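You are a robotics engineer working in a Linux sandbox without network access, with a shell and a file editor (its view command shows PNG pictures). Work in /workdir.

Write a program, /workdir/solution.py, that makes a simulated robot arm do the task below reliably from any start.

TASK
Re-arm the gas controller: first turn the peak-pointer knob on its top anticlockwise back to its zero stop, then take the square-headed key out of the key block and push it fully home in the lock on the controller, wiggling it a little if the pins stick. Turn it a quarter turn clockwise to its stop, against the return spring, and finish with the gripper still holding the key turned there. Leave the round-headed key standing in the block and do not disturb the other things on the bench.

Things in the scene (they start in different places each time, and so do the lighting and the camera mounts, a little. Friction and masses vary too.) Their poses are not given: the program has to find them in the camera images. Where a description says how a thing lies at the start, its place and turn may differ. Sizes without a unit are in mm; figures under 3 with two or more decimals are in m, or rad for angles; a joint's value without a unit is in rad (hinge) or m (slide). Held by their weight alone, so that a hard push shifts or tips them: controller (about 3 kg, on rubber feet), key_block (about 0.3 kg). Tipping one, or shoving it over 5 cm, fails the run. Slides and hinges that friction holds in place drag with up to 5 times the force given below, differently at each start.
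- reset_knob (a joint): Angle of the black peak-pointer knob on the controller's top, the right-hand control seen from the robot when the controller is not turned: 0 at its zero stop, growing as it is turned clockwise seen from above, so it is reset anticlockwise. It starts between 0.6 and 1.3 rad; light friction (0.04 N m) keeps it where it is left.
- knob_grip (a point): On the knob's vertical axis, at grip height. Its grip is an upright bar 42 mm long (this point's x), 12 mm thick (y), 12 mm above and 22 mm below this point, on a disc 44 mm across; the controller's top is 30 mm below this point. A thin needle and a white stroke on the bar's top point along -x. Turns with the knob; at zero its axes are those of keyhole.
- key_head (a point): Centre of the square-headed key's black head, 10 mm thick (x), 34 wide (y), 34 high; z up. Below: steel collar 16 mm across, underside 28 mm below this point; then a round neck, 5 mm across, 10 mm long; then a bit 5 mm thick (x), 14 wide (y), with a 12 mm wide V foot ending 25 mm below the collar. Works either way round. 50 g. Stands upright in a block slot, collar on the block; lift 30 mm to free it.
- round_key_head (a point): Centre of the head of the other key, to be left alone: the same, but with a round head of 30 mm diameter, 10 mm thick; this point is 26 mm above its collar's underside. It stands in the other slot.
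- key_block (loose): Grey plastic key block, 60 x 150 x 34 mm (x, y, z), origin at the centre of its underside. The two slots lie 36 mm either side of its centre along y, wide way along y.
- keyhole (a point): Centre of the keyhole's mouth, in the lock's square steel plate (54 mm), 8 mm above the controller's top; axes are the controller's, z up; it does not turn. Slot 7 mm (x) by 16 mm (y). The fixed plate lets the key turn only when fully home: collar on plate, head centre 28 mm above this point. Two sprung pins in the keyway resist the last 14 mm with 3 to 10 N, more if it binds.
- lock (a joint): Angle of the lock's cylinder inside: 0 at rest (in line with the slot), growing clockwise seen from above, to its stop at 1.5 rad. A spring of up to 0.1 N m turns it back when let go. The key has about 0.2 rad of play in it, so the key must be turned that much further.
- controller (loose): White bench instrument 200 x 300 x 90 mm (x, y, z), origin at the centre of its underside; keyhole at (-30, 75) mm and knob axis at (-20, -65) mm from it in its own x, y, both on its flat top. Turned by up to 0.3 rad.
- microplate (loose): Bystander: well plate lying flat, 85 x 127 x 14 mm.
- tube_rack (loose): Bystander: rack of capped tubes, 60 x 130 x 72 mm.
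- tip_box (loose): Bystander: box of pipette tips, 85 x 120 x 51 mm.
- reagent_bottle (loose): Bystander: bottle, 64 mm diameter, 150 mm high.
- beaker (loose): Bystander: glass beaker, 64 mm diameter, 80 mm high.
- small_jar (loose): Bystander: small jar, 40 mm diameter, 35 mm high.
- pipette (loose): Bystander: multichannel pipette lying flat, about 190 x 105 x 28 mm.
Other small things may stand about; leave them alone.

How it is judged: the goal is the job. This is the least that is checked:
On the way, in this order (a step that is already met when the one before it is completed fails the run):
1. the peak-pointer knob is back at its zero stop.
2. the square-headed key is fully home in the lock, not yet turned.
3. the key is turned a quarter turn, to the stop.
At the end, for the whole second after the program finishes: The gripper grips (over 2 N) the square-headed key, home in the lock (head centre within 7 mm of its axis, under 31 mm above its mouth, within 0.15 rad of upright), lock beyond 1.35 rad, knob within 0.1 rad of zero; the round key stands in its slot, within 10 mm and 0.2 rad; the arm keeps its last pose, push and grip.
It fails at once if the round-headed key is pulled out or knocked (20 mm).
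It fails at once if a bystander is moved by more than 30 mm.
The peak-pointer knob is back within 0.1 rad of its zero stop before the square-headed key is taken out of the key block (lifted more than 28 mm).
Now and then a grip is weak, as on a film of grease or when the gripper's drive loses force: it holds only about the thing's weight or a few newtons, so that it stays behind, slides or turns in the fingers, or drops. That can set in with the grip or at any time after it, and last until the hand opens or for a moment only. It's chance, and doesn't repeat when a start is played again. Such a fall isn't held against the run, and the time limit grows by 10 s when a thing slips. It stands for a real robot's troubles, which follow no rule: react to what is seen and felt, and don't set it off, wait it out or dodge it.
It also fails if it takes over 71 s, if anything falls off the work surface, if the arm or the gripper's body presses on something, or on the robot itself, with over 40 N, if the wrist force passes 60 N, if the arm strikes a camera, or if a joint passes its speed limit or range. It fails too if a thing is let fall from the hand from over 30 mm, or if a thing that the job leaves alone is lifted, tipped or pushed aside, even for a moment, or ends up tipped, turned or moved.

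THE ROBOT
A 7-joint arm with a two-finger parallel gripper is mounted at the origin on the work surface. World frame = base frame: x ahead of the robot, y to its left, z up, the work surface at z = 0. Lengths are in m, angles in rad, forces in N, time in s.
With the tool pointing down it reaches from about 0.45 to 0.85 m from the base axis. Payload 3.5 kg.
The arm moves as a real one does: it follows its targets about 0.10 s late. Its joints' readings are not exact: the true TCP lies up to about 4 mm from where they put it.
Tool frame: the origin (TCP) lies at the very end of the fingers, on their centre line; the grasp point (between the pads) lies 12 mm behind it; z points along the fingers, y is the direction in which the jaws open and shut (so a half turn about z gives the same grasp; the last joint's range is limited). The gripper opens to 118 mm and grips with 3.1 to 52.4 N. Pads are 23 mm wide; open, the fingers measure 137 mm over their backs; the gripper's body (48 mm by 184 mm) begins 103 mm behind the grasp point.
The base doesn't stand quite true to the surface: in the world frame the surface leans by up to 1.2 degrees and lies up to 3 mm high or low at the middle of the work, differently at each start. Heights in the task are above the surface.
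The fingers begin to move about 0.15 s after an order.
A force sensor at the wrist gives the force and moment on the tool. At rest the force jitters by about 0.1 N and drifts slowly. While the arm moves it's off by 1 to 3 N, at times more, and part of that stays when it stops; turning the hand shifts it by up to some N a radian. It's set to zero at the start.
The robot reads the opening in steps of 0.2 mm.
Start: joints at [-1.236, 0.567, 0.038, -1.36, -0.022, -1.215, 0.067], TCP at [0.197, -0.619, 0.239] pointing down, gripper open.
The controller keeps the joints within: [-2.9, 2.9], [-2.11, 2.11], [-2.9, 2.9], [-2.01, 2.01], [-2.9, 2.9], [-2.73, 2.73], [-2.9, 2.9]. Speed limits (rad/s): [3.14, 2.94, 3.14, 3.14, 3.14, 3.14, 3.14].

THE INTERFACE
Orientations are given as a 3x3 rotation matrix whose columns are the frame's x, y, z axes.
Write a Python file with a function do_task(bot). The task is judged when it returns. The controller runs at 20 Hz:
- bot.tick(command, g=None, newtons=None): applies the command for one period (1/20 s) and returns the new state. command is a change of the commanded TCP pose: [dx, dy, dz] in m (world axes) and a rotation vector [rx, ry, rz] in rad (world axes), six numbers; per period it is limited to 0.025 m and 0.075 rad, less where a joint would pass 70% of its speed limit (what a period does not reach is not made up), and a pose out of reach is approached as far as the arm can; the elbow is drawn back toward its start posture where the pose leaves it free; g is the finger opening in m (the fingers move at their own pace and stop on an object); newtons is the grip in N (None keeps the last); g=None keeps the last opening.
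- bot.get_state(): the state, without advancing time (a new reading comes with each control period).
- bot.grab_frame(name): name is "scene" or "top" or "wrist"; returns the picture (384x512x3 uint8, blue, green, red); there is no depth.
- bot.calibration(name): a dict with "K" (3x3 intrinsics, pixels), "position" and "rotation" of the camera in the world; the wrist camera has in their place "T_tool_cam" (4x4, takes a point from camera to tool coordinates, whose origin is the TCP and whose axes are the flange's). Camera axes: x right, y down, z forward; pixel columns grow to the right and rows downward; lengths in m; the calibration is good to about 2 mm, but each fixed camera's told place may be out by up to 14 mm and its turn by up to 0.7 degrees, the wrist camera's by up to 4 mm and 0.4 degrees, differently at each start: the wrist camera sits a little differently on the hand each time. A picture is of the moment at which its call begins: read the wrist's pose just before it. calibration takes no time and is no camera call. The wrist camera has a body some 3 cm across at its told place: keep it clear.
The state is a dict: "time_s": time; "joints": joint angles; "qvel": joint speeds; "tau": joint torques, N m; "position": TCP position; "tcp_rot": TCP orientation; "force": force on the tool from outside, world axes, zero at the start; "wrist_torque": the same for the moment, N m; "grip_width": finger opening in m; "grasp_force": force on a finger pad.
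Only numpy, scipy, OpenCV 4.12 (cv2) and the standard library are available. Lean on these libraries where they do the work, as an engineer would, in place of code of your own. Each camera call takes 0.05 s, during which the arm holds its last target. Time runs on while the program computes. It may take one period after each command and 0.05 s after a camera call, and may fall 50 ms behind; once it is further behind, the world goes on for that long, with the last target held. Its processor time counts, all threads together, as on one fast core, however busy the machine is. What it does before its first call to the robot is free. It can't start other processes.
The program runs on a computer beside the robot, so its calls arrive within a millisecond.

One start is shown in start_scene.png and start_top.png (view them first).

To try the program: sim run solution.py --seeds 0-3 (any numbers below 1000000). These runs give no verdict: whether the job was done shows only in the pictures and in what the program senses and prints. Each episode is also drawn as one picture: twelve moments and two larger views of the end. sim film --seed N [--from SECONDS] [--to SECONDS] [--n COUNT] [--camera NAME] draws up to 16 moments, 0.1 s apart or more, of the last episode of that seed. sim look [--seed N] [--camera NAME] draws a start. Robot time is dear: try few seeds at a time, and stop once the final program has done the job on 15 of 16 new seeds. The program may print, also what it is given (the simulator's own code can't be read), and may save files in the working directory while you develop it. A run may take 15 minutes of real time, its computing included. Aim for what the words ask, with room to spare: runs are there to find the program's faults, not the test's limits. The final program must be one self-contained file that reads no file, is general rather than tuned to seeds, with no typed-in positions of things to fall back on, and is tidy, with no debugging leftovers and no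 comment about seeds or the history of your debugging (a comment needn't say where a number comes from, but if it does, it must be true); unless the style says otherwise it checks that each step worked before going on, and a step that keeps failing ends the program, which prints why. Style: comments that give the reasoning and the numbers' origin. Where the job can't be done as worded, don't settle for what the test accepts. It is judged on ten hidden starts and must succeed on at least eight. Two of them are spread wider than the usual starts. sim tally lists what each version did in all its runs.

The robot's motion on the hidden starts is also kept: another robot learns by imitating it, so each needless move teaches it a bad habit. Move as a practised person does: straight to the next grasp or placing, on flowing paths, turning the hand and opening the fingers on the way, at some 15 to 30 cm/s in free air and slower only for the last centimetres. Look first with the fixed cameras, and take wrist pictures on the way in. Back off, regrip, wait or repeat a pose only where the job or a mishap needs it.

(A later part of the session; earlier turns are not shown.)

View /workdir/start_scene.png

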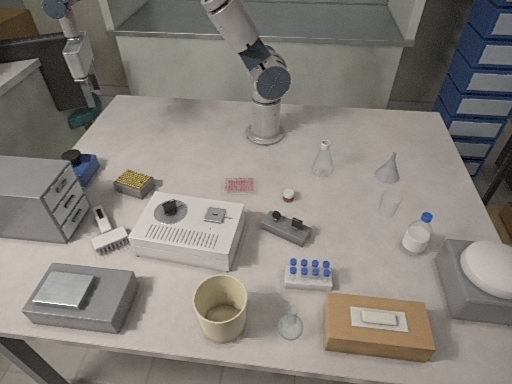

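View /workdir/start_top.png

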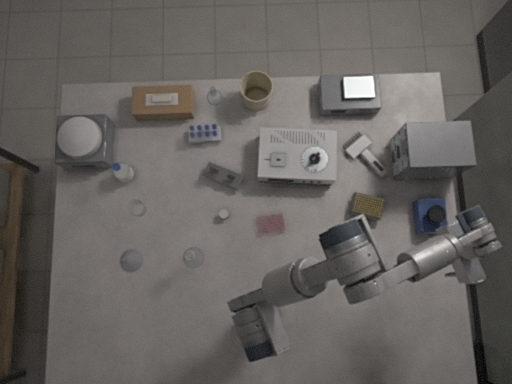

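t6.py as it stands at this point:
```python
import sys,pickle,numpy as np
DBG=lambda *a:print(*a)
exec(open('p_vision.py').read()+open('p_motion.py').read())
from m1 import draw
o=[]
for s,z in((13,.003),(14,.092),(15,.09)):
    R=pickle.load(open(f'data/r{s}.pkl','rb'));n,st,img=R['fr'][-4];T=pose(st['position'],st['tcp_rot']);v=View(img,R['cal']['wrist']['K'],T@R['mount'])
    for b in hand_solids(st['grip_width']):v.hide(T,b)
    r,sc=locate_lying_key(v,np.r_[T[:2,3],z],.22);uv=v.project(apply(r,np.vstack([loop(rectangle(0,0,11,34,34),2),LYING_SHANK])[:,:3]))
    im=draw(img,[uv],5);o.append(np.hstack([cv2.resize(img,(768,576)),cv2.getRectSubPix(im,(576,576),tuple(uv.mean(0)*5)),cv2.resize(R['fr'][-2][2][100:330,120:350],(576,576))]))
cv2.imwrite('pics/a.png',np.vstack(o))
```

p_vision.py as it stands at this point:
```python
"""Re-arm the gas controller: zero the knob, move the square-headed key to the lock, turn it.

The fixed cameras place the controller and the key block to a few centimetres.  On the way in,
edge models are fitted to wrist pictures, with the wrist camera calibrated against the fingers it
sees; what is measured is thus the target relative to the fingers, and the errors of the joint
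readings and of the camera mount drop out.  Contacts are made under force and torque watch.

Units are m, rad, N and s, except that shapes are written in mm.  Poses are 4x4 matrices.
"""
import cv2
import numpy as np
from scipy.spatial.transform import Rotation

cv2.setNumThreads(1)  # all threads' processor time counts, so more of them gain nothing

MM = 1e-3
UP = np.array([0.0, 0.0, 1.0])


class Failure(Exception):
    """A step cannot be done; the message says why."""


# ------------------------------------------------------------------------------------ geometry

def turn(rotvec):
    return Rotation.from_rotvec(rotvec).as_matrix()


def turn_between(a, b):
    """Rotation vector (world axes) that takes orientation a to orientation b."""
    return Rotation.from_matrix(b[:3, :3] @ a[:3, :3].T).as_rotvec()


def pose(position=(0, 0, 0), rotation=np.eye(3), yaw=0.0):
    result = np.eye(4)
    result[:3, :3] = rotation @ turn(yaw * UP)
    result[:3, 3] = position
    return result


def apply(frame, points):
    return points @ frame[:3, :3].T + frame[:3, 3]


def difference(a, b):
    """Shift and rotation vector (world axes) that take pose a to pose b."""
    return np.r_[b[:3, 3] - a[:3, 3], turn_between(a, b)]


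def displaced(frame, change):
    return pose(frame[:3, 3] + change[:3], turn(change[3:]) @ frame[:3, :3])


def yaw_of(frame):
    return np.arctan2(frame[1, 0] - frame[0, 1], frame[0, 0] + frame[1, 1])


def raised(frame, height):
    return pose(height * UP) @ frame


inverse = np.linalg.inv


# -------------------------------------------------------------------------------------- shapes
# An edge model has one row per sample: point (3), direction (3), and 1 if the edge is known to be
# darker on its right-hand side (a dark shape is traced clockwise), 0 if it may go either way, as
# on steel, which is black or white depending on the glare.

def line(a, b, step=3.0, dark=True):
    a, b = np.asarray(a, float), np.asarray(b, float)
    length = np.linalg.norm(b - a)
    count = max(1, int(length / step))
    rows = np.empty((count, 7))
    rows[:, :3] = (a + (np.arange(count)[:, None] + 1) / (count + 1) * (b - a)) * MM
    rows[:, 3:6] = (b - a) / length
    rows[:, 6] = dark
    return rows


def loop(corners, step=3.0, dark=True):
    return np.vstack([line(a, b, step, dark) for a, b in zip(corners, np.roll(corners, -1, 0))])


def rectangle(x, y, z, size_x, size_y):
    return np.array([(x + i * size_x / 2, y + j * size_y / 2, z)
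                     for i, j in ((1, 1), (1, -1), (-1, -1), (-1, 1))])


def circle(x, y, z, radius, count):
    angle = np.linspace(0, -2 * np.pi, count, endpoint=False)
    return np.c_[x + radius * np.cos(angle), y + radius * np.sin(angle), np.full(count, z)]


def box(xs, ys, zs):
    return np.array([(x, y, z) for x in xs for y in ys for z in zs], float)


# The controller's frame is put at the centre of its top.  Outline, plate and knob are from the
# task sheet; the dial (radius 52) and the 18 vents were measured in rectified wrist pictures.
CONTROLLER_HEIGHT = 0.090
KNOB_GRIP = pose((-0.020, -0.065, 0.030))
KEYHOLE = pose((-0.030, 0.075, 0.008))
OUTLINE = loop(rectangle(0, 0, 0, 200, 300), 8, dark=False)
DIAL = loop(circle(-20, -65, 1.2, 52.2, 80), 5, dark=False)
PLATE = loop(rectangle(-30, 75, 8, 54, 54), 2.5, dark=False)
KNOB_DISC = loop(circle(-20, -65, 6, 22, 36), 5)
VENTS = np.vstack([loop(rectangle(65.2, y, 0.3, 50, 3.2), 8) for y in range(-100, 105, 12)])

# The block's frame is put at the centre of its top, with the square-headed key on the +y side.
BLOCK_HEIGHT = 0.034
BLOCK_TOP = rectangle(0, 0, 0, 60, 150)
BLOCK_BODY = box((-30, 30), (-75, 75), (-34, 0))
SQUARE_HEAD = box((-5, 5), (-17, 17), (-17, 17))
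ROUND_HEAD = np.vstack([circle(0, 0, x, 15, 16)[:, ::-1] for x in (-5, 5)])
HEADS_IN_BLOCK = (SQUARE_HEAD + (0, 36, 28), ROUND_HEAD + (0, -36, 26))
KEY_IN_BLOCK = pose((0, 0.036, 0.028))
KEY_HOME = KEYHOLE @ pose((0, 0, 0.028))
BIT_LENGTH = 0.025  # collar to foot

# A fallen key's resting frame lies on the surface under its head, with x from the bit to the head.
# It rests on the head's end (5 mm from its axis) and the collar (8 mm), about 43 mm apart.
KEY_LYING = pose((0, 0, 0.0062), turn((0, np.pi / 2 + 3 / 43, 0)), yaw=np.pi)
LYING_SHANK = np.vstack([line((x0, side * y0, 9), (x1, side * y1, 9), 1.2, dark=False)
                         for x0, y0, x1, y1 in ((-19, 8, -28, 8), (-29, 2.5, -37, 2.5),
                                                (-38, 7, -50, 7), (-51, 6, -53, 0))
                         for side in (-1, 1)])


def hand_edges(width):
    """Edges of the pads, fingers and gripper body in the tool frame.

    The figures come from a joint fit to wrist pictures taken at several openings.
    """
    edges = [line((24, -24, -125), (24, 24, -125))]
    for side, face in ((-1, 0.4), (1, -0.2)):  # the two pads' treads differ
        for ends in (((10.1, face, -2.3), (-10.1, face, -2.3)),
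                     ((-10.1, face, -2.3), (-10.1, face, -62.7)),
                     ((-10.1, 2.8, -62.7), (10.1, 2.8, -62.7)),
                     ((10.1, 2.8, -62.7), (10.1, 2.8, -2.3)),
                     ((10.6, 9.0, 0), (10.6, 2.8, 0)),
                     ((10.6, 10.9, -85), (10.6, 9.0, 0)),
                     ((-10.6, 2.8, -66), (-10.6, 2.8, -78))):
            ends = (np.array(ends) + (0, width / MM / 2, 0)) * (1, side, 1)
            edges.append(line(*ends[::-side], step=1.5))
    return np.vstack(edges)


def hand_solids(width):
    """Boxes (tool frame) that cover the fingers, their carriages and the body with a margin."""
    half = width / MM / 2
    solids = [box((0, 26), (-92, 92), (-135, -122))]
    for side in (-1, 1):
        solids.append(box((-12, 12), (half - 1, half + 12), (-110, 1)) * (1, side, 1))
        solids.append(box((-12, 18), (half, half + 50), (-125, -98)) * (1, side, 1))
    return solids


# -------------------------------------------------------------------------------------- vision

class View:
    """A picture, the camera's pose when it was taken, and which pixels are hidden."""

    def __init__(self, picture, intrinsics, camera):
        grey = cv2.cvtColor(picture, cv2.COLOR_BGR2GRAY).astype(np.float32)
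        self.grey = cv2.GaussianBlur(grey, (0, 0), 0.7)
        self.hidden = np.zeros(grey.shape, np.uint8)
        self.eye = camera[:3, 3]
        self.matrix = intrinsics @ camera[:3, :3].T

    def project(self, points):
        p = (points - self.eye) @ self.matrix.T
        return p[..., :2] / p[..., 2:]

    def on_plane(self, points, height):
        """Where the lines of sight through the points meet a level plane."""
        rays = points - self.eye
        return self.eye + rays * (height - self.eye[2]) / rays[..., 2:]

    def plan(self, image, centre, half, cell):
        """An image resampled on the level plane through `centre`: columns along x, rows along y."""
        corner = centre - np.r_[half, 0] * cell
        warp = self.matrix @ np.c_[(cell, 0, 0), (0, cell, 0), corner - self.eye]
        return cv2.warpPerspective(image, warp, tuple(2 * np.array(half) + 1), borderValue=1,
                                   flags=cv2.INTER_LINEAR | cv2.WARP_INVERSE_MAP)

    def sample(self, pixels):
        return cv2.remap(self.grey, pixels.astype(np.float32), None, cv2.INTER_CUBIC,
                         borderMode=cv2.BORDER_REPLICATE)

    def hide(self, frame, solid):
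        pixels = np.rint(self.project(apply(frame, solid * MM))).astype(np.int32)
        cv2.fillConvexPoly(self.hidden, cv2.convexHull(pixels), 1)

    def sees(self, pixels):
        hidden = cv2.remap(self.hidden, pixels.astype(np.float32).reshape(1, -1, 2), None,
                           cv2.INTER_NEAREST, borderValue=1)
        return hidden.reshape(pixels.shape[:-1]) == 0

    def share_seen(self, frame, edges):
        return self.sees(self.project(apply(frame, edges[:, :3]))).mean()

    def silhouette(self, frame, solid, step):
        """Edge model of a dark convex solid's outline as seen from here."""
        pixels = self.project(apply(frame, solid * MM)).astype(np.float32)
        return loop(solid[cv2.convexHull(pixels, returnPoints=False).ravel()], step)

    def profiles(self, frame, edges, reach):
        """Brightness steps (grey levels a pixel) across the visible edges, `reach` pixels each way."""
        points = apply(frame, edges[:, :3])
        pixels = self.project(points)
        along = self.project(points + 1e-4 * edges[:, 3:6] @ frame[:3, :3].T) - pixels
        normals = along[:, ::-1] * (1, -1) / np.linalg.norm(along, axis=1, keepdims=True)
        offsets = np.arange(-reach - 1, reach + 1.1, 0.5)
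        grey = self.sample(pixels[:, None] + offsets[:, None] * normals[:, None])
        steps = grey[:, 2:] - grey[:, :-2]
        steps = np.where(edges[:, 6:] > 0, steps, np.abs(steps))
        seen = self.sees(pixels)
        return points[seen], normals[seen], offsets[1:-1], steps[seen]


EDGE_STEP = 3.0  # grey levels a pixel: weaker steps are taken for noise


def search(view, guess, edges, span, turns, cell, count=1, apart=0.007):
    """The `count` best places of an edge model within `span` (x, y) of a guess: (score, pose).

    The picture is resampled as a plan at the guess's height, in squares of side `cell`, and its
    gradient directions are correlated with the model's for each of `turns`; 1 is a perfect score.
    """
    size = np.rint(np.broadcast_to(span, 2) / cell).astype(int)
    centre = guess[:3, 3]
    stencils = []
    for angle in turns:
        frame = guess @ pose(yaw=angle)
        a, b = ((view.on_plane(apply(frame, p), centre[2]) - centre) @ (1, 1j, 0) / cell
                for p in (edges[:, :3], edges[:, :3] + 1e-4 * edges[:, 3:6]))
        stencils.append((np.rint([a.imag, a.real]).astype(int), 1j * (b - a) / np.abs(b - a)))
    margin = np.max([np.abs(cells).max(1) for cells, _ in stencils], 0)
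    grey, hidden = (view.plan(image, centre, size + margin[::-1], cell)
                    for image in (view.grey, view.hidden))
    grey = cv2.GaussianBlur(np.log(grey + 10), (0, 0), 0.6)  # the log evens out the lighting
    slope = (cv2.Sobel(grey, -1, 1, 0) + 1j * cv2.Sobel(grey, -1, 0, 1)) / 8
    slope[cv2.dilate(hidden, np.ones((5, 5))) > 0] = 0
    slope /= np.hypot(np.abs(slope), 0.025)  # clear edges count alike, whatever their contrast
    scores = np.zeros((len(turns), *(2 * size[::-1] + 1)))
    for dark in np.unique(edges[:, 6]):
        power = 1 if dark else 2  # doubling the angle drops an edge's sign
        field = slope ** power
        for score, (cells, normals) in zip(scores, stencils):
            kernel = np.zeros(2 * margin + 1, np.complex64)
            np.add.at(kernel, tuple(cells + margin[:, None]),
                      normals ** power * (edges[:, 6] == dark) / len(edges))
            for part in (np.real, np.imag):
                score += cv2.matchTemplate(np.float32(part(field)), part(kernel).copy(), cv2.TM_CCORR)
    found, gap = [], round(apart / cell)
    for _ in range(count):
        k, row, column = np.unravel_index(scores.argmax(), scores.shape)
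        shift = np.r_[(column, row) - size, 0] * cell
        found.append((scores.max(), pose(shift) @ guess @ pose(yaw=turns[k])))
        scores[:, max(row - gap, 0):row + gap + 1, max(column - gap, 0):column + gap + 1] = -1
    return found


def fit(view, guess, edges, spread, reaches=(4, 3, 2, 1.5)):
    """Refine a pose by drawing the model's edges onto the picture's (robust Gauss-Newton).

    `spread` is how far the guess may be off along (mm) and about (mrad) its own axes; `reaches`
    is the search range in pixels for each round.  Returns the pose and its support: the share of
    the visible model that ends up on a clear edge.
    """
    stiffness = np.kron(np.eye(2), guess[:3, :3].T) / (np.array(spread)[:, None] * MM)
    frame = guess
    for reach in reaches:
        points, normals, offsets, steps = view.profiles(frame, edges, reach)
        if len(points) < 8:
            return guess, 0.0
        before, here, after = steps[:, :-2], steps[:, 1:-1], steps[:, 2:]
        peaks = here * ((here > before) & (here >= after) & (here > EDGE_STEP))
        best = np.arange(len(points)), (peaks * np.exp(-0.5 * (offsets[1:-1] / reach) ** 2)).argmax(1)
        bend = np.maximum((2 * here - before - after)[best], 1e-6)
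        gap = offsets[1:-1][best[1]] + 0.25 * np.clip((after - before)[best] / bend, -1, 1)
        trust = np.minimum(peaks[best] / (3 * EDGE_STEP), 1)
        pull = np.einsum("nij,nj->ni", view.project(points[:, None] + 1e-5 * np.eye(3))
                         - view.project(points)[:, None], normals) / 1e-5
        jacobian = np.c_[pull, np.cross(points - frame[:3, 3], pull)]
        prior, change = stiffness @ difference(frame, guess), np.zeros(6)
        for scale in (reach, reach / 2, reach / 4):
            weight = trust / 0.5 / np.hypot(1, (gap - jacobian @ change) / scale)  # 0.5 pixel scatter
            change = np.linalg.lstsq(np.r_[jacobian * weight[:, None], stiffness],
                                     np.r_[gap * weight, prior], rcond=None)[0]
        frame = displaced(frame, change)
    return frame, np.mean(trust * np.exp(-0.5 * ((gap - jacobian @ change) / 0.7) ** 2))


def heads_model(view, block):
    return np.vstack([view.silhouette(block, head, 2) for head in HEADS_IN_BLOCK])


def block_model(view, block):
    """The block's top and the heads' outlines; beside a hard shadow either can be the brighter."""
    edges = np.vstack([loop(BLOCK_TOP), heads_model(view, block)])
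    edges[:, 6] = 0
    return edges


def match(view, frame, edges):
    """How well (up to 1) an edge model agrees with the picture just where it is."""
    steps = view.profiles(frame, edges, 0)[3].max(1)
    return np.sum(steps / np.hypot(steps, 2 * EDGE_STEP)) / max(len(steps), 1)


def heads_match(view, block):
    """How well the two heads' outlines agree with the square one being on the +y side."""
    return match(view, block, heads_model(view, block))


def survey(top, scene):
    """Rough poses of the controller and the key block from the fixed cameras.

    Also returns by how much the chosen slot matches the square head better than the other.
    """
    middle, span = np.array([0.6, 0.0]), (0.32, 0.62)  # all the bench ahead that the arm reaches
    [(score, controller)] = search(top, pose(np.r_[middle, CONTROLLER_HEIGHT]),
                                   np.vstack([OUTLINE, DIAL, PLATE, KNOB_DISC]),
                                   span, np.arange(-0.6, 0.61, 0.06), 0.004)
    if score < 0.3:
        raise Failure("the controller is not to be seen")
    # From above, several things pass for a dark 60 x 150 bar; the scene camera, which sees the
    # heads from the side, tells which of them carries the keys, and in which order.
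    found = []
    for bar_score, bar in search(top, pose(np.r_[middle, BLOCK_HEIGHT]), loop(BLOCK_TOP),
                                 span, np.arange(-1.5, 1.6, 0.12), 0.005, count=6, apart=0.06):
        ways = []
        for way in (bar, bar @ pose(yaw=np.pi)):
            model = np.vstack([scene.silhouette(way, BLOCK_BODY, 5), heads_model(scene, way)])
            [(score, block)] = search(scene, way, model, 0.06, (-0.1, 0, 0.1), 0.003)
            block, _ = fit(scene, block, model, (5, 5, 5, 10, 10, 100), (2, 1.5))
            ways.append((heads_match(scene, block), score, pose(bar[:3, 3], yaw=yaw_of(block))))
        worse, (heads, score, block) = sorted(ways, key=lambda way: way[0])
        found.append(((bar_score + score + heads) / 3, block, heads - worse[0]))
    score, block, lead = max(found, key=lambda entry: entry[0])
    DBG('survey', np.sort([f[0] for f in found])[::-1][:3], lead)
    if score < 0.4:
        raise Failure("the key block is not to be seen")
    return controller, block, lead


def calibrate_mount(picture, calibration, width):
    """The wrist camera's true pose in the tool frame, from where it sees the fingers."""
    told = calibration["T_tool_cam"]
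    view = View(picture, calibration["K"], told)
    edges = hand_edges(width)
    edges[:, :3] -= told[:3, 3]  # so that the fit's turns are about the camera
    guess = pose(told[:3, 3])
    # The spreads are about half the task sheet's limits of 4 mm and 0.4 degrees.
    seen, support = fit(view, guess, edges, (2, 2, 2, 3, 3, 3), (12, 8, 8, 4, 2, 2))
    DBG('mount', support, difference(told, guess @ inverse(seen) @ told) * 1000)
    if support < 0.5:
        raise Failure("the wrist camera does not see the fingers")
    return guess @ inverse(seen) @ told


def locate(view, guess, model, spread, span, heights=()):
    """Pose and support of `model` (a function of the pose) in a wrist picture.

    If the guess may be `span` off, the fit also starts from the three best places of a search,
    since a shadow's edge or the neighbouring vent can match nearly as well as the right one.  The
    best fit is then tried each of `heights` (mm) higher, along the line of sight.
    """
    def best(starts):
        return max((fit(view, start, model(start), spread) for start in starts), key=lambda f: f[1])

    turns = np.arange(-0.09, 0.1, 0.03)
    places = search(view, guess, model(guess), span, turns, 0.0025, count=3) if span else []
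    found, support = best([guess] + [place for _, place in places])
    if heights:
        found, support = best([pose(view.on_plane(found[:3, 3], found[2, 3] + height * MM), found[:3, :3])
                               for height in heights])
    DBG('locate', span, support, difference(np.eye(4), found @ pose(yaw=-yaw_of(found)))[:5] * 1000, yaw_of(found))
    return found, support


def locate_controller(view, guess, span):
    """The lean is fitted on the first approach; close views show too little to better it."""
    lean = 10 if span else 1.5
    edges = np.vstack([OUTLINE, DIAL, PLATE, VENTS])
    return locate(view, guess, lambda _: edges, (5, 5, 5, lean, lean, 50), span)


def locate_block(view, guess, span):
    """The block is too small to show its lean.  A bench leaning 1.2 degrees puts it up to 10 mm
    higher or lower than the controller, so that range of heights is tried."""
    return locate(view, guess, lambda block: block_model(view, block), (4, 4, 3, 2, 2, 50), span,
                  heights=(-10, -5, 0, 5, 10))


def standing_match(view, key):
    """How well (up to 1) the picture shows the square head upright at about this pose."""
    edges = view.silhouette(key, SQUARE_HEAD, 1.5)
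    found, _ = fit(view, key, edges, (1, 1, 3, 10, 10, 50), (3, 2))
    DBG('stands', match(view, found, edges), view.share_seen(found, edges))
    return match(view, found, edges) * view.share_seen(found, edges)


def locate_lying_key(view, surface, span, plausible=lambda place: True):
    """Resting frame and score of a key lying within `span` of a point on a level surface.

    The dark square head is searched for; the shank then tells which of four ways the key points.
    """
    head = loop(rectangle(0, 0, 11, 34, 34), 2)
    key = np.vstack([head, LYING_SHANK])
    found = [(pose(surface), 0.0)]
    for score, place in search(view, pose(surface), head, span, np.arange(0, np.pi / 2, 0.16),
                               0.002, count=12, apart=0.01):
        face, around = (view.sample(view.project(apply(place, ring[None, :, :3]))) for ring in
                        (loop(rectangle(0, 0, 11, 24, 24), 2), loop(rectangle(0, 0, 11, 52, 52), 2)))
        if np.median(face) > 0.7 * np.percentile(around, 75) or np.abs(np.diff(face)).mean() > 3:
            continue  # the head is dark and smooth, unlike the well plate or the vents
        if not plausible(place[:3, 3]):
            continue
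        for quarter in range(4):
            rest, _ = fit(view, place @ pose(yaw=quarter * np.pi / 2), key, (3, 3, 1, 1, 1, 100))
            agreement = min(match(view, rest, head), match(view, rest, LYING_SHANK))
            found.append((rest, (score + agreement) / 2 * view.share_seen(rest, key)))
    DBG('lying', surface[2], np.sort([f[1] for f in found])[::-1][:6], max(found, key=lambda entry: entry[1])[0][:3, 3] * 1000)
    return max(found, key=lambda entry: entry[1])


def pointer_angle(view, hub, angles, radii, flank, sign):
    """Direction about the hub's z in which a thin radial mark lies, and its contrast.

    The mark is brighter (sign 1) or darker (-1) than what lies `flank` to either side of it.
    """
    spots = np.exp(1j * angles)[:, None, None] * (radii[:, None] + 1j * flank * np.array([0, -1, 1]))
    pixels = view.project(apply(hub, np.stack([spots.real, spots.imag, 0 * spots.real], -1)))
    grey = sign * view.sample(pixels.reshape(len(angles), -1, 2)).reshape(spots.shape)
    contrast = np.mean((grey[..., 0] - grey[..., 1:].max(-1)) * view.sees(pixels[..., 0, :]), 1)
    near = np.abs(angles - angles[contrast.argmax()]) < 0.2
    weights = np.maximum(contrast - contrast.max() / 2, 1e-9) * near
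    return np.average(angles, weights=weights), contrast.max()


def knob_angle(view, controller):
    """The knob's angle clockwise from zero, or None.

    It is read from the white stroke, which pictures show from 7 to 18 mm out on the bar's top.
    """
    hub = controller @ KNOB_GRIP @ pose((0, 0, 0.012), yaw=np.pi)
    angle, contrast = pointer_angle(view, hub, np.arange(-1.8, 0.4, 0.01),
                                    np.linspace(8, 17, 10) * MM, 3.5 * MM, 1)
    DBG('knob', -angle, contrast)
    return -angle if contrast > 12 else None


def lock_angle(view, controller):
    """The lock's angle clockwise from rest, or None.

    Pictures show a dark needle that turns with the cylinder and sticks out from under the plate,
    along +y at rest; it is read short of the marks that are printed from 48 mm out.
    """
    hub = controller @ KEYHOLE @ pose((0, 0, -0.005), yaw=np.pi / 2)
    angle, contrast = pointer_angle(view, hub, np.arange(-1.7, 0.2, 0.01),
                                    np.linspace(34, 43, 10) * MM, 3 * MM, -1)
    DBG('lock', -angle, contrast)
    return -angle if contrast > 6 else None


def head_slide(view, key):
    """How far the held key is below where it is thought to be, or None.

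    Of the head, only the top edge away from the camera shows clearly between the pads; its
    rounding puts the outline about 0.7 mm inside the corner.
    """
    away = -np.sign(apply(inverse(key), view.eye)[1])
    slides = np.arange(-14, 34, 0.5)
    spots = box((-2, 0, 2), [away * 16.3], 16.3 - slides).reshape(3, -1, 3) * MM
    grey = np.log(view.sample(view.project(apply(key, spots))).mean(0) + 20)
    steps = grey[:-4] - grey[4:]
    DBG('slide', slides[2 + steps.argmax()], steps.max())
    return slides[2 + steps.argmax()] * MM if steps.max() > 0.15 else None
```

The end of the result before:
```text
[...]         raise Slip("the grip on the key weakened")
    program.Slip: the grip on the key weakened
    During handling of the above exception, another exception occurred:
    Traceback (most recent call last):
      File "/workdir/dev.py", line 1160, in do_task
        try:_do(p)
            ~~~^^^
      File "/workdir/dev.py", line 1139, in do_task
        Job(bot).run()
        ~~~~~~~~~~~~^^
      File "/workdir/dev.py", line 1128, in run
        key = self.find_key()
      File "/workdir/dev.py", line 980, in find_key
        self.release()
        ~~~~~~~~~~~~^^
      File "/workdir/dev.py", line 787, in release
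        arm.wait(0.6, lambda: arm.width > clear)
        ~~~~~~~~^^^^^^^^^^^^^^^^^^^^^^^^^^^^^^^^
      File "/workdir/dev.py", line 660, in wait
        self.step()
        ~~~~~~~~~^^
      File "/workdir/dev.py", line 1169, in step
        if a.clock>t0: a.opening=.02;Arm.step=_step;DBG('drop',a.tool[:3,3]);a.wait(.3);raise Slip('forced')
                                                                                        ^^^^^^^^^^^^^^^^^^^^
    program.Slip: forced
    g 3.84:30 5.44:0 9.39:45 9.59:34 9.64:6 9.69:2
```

```bash
cd /workdir; cat > t8.py <<'E'
import sys,pickle,numpy as np
np.set_printoptions(precision=2,suppress=True,linewidth=200)
DBG=lambda *a:print('  ',*a)
exec(open('p_vision.py').read().replace("        if np.median(face)","        if score>.45:print(round(score,2),place[:2,3],np.median(face),np.percentile(around,75),np.abs(np.diff(face)).mean())\n        if np.median(face)")+open('p_motion.py').read())
o=[]
for s,p,a,b in((13,[.482,-.195,.09],15,23),(17,[.623,.043,.005],11,16.1)):
  R=pickle.load(open(f'data/r{s}.pkl','rb'))
  for n,st,img in R['fr'][3:-3]:
    if not a<st['time_s']<b:continue
    T=pose(st['position'],st['tcp_rot']);v=View(img,R['cal']['wrist']['K'],T@R['mount']);print(s,round(st['time_s'],1));o.append(img)
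    for b_ in hand_solids(st['grip_width']):v.hide(T,b_)
    locate_lying_key(v,np.array(p),.025)
    locate_lying_key(v,np.array([.36,0,.0]),.1)
cv2.imwrite('pics/a.png',np.vstack([np.hstack(o[:4]),np.hstack(o[-4:])]))
E
python3 t8.py
```

View /workdir/pics/a.png

```text
13 15.1
0.96 [ 0.48 -0.2 ] 52.14473 142.68399 1.5792009
0.59 [ 0.48 -0.21] 56.185207 140.2785 9.761946
0.51 [ 0.47 -0.18] 83.223 146.21494 9.624698
0.5 [ 0.49 -0.19] 54.760536 149.19022 5.671314
0.47 [ 0.5  -0.21] 110.05895 148.58554 7.871455
   lying 0.09 [0.91 0.64 0.55 0.55 0.  ] [ 475.16 -198.76   89.71]
0.56 [ 0.34 -0.05] 106.30315 114.8287 4.923421
0.55 [ 0.35 -0.03] 103.576256 151.91112 3.6986928
0.52 [ 0.36 -0.05] 110.03575 151.54771 4.163171
0.46 [ 0.32 -0.05] 107.77718 111.86262 3.8723934
0.46 [ 0.32 -0.07] 111.04816 134.40518 5.2357574
0.46 [ 0.36 -0.07] 119.56153 150.80077 4.080263
   lying 0.0 [0.] [360.   0.   0.]
13 18.9
0.95 [ 0.48 -0.2 ] 55.714115 143.05244 1.2973263
0.63 [ 0.48 -0.17] 68.03063 145.94884 8.416383
0.49 [ 0.49 -0.21] 78.05583 140.33781 8.896031
0.48 [ 0.46 -0.17] 98.91083 148.89874 11.069997
0.46 [ 0.49 -0.19] 57.567272 148.50394 5.2290993
   lying 0.09 [0.92 0.68 0.54 0.54 0.  ] [ 482.11 -194.5    90.18]
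0.58 [ 0.31 -0.05] 106.52917 136.1352 4.0681634
0.54 [ 0.35 -0.05] 104.21185 127.035416 4.080168
0.53 [ 0.35 -0.  ] 102.44597 128.90356 4.4754763
0.52 [ 0.46 -0.04] 145.04376 187.29332 5.5749655
0.52 [ 0.31 -0.03] 104.09931 129.0377 4.8470325
0.51 [ 0.35 -0.06] 111.79471 142.51662 3.5844352
0.47 [ 0.34 -0.02] 100.626656 112.21442 4.5204563
0.47 [ 0.31 -0.02] 103.97069 129.48012 3.715972
0.46 [ 0.36 -0.03] 106.686066 152.6936 3.9045022
0.46 [ 0.36 -0.06] 116.10756 152.0157 3.6602724
0.46 [ 0.36 -0.02] 105.570564 152.65182 3.6298451
0.45 [ 0.32 -0.06] 111.90906 142.30627 4.494802
   lying 0.0 [0.] [360.   0.   0.]
13 22.3
0.86 [ 0.48 -0.2 ] 50.4607 140.0921 3.5598836
0.55 [ 0.48 -0.18] 53.6382 140.03615 6.417422
0.51 [ 0.49 -0.19] 52.657005 142.80219 4.3067093
0.5 [ 0.49 -0.21] 51.408043 134.32954 9.231971
0.47 [ 0.48 -0.17] 87.138 140.58585 10.606281
   lying 0.09 [0.] [ 482. -195.   90.]
0.76 [ 0.35 -0.06] 106.639114 141.24872 5.7302036
0.71 [ 0.32 -0.06] 104.57535 139.42545 6.7033763
0.61 [ 0.36 -0.05] 106.3465 136.56573 5.8804603
0.54 [ 0.3  -0.06] 110.52605 139.69502 4.5014753
0.53 [ 0.35 -0.05] 95.160065 127.58262 7.1495996
0.52 [ 0.32 -0.05] 91.79714 120.65037 5.3698173
0.49 [ 0.38 -0.07] 134.83397 149.22849 3.5866547
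0.46 [ 0.36 -0.07] 119.45548 140.986 4.8444943
   lying 0.0 [0.] [360.   0.   0.]
13 22.8
0.88 [ 0.48 -0.19] 54.784454 143.77777 4.098564
0.52 [ 0.48 -0.17] 81.75801 143.73369 10.242829
0.52 [ 0.48 -0.21] 56.079132 142.22504 10.063494
   lying 0.09 [0.] [ 482. -195.   90.]
0.7 [ 0.31 -0.06] 107.917145 141.78923 6.4491987
0.66 [ 0.35 -0.05] 100.90057 136.24207 5.961203
0.65 [ 0.33 -0.05] 101.59665 133.16907 6.5517797
0.64 [ 0.35 -0.07] 108.509056 143.49878 6.14904
0.56 [ 0.35 -0.04] 94.98763 130.71509 7.2576585
0.56 [ 0.3  -0.06] 115.732574 142.19786 5.7166204
0.55 [ 0.36 -0.06] 112.688385 140.6856 6.28328
0.52 [ 0.31 -0.05] 95.3526 128.32043 6.17367
   lying 0.0 [0.] [360.   0.   0.]
17 11.5
0.95 [0.62 0.04] 33.87834 123.472565 1.7805129
0.49 [0.61 0.05] 41.31289 128.56265 5.164463
0.47 [0.64 0.04] 44.97523 119.68348 6.717953
   lying 0.005 [0.79 0.59 0.58 0.58 0.  ] [622.    43.05   4.98]
0.73 [0.4  0.06] 86.325836 128.9155 5.2801466
0.69 [ 0.33 -0.05] 74.284515 107.163246 4.6673174
0.65 [ 0.36 -0.05] 86.14754 122.03097 3.9301887
0.63 [ 0.31 -0.05] 84.095474 116.60493 5.4016976
0.63 [ 0.37 -0.08] 87.167435 121.60329 3.421937
0.62 [ 0.33 -0.07] 76.28943 87.37777 5.6798162
0.58 [ 0.35 -0.05] 79.004074 113.30335 4.38363
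0.52 [ 0.37 -0.1 ] 89.820145 121.12406 3.2880824
0.51 [ 0.36 -0.03] 100.24902 123.65024 3.6931465
0.5 [0.39 0.07] 76.324234 124.773415 4.4150333
0.49 [ 0.31 -0.04] 94.9323 120.69385 5.218635
0.49 [0.39 0.08] 88.87649 125.40935 6.480518
   lying 0.0 [0.] [360.   0.   0.]
17 14.5
0.85 [0.62 0.04] 75.74728 133.54536 1.9726884
0.66 [0.64 0.02] 61.35755 124.79999 11.94314
0.49 [0.61 0.03] 76.39678 128.60835 6.713212
0.47 [0.64 0.04] 67.1676 132.171 8.130383
   lying 0.005 [0.87 0.55 0.54 0.51 0.  ] [623.49  42.86   4.28]
0.54 [ 0.38 -0.09] 90.861725 121.870514 4.4542007
   lying 0.0 [0.] [360.   0.   0.]
17 15.0
0.84 [0.62 0.04] 74.371735 132.7734 3.1080182
0.63 [0.63 0.03] 63.675056 125.11244 9.187216
0.48 [0.61 0.04] 79.214096 131.92854 5.744481
0.46 [0.65 0.03] 88.70114 127.16813 13.703282
   lying 0.005 [0.] [623.  43.   5.]
0.49 [ 0.36 -0.1 ] 84.674576 88.416664 4.4119244
0.46 [ 0.37 -0.06] 85.09091 120.425446 3.697015
   lying 0.0 [0.] [360.   0.   0.]
17 15.9
0.85 [0.62 0.04] 75.21803 132.771 2.947744
0.65 [0.63 0.03] 63.318367 126.17961 9.030988
0.53 [0.62 0.03] 74.105965 127.79176 6.4532886
0.45 [0.65 0.03] 83.59215 128.45013 13.3511505
   lying 0.005 [0.86 0.57 0.53 0.53 0.  ] [623.33  42.98   4.43]
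0.47 [ 0.38 -0.1 ] 93.55806 122.31566 3.9793506
   lying 0.0 [0.] [360.   0.   0.]
```

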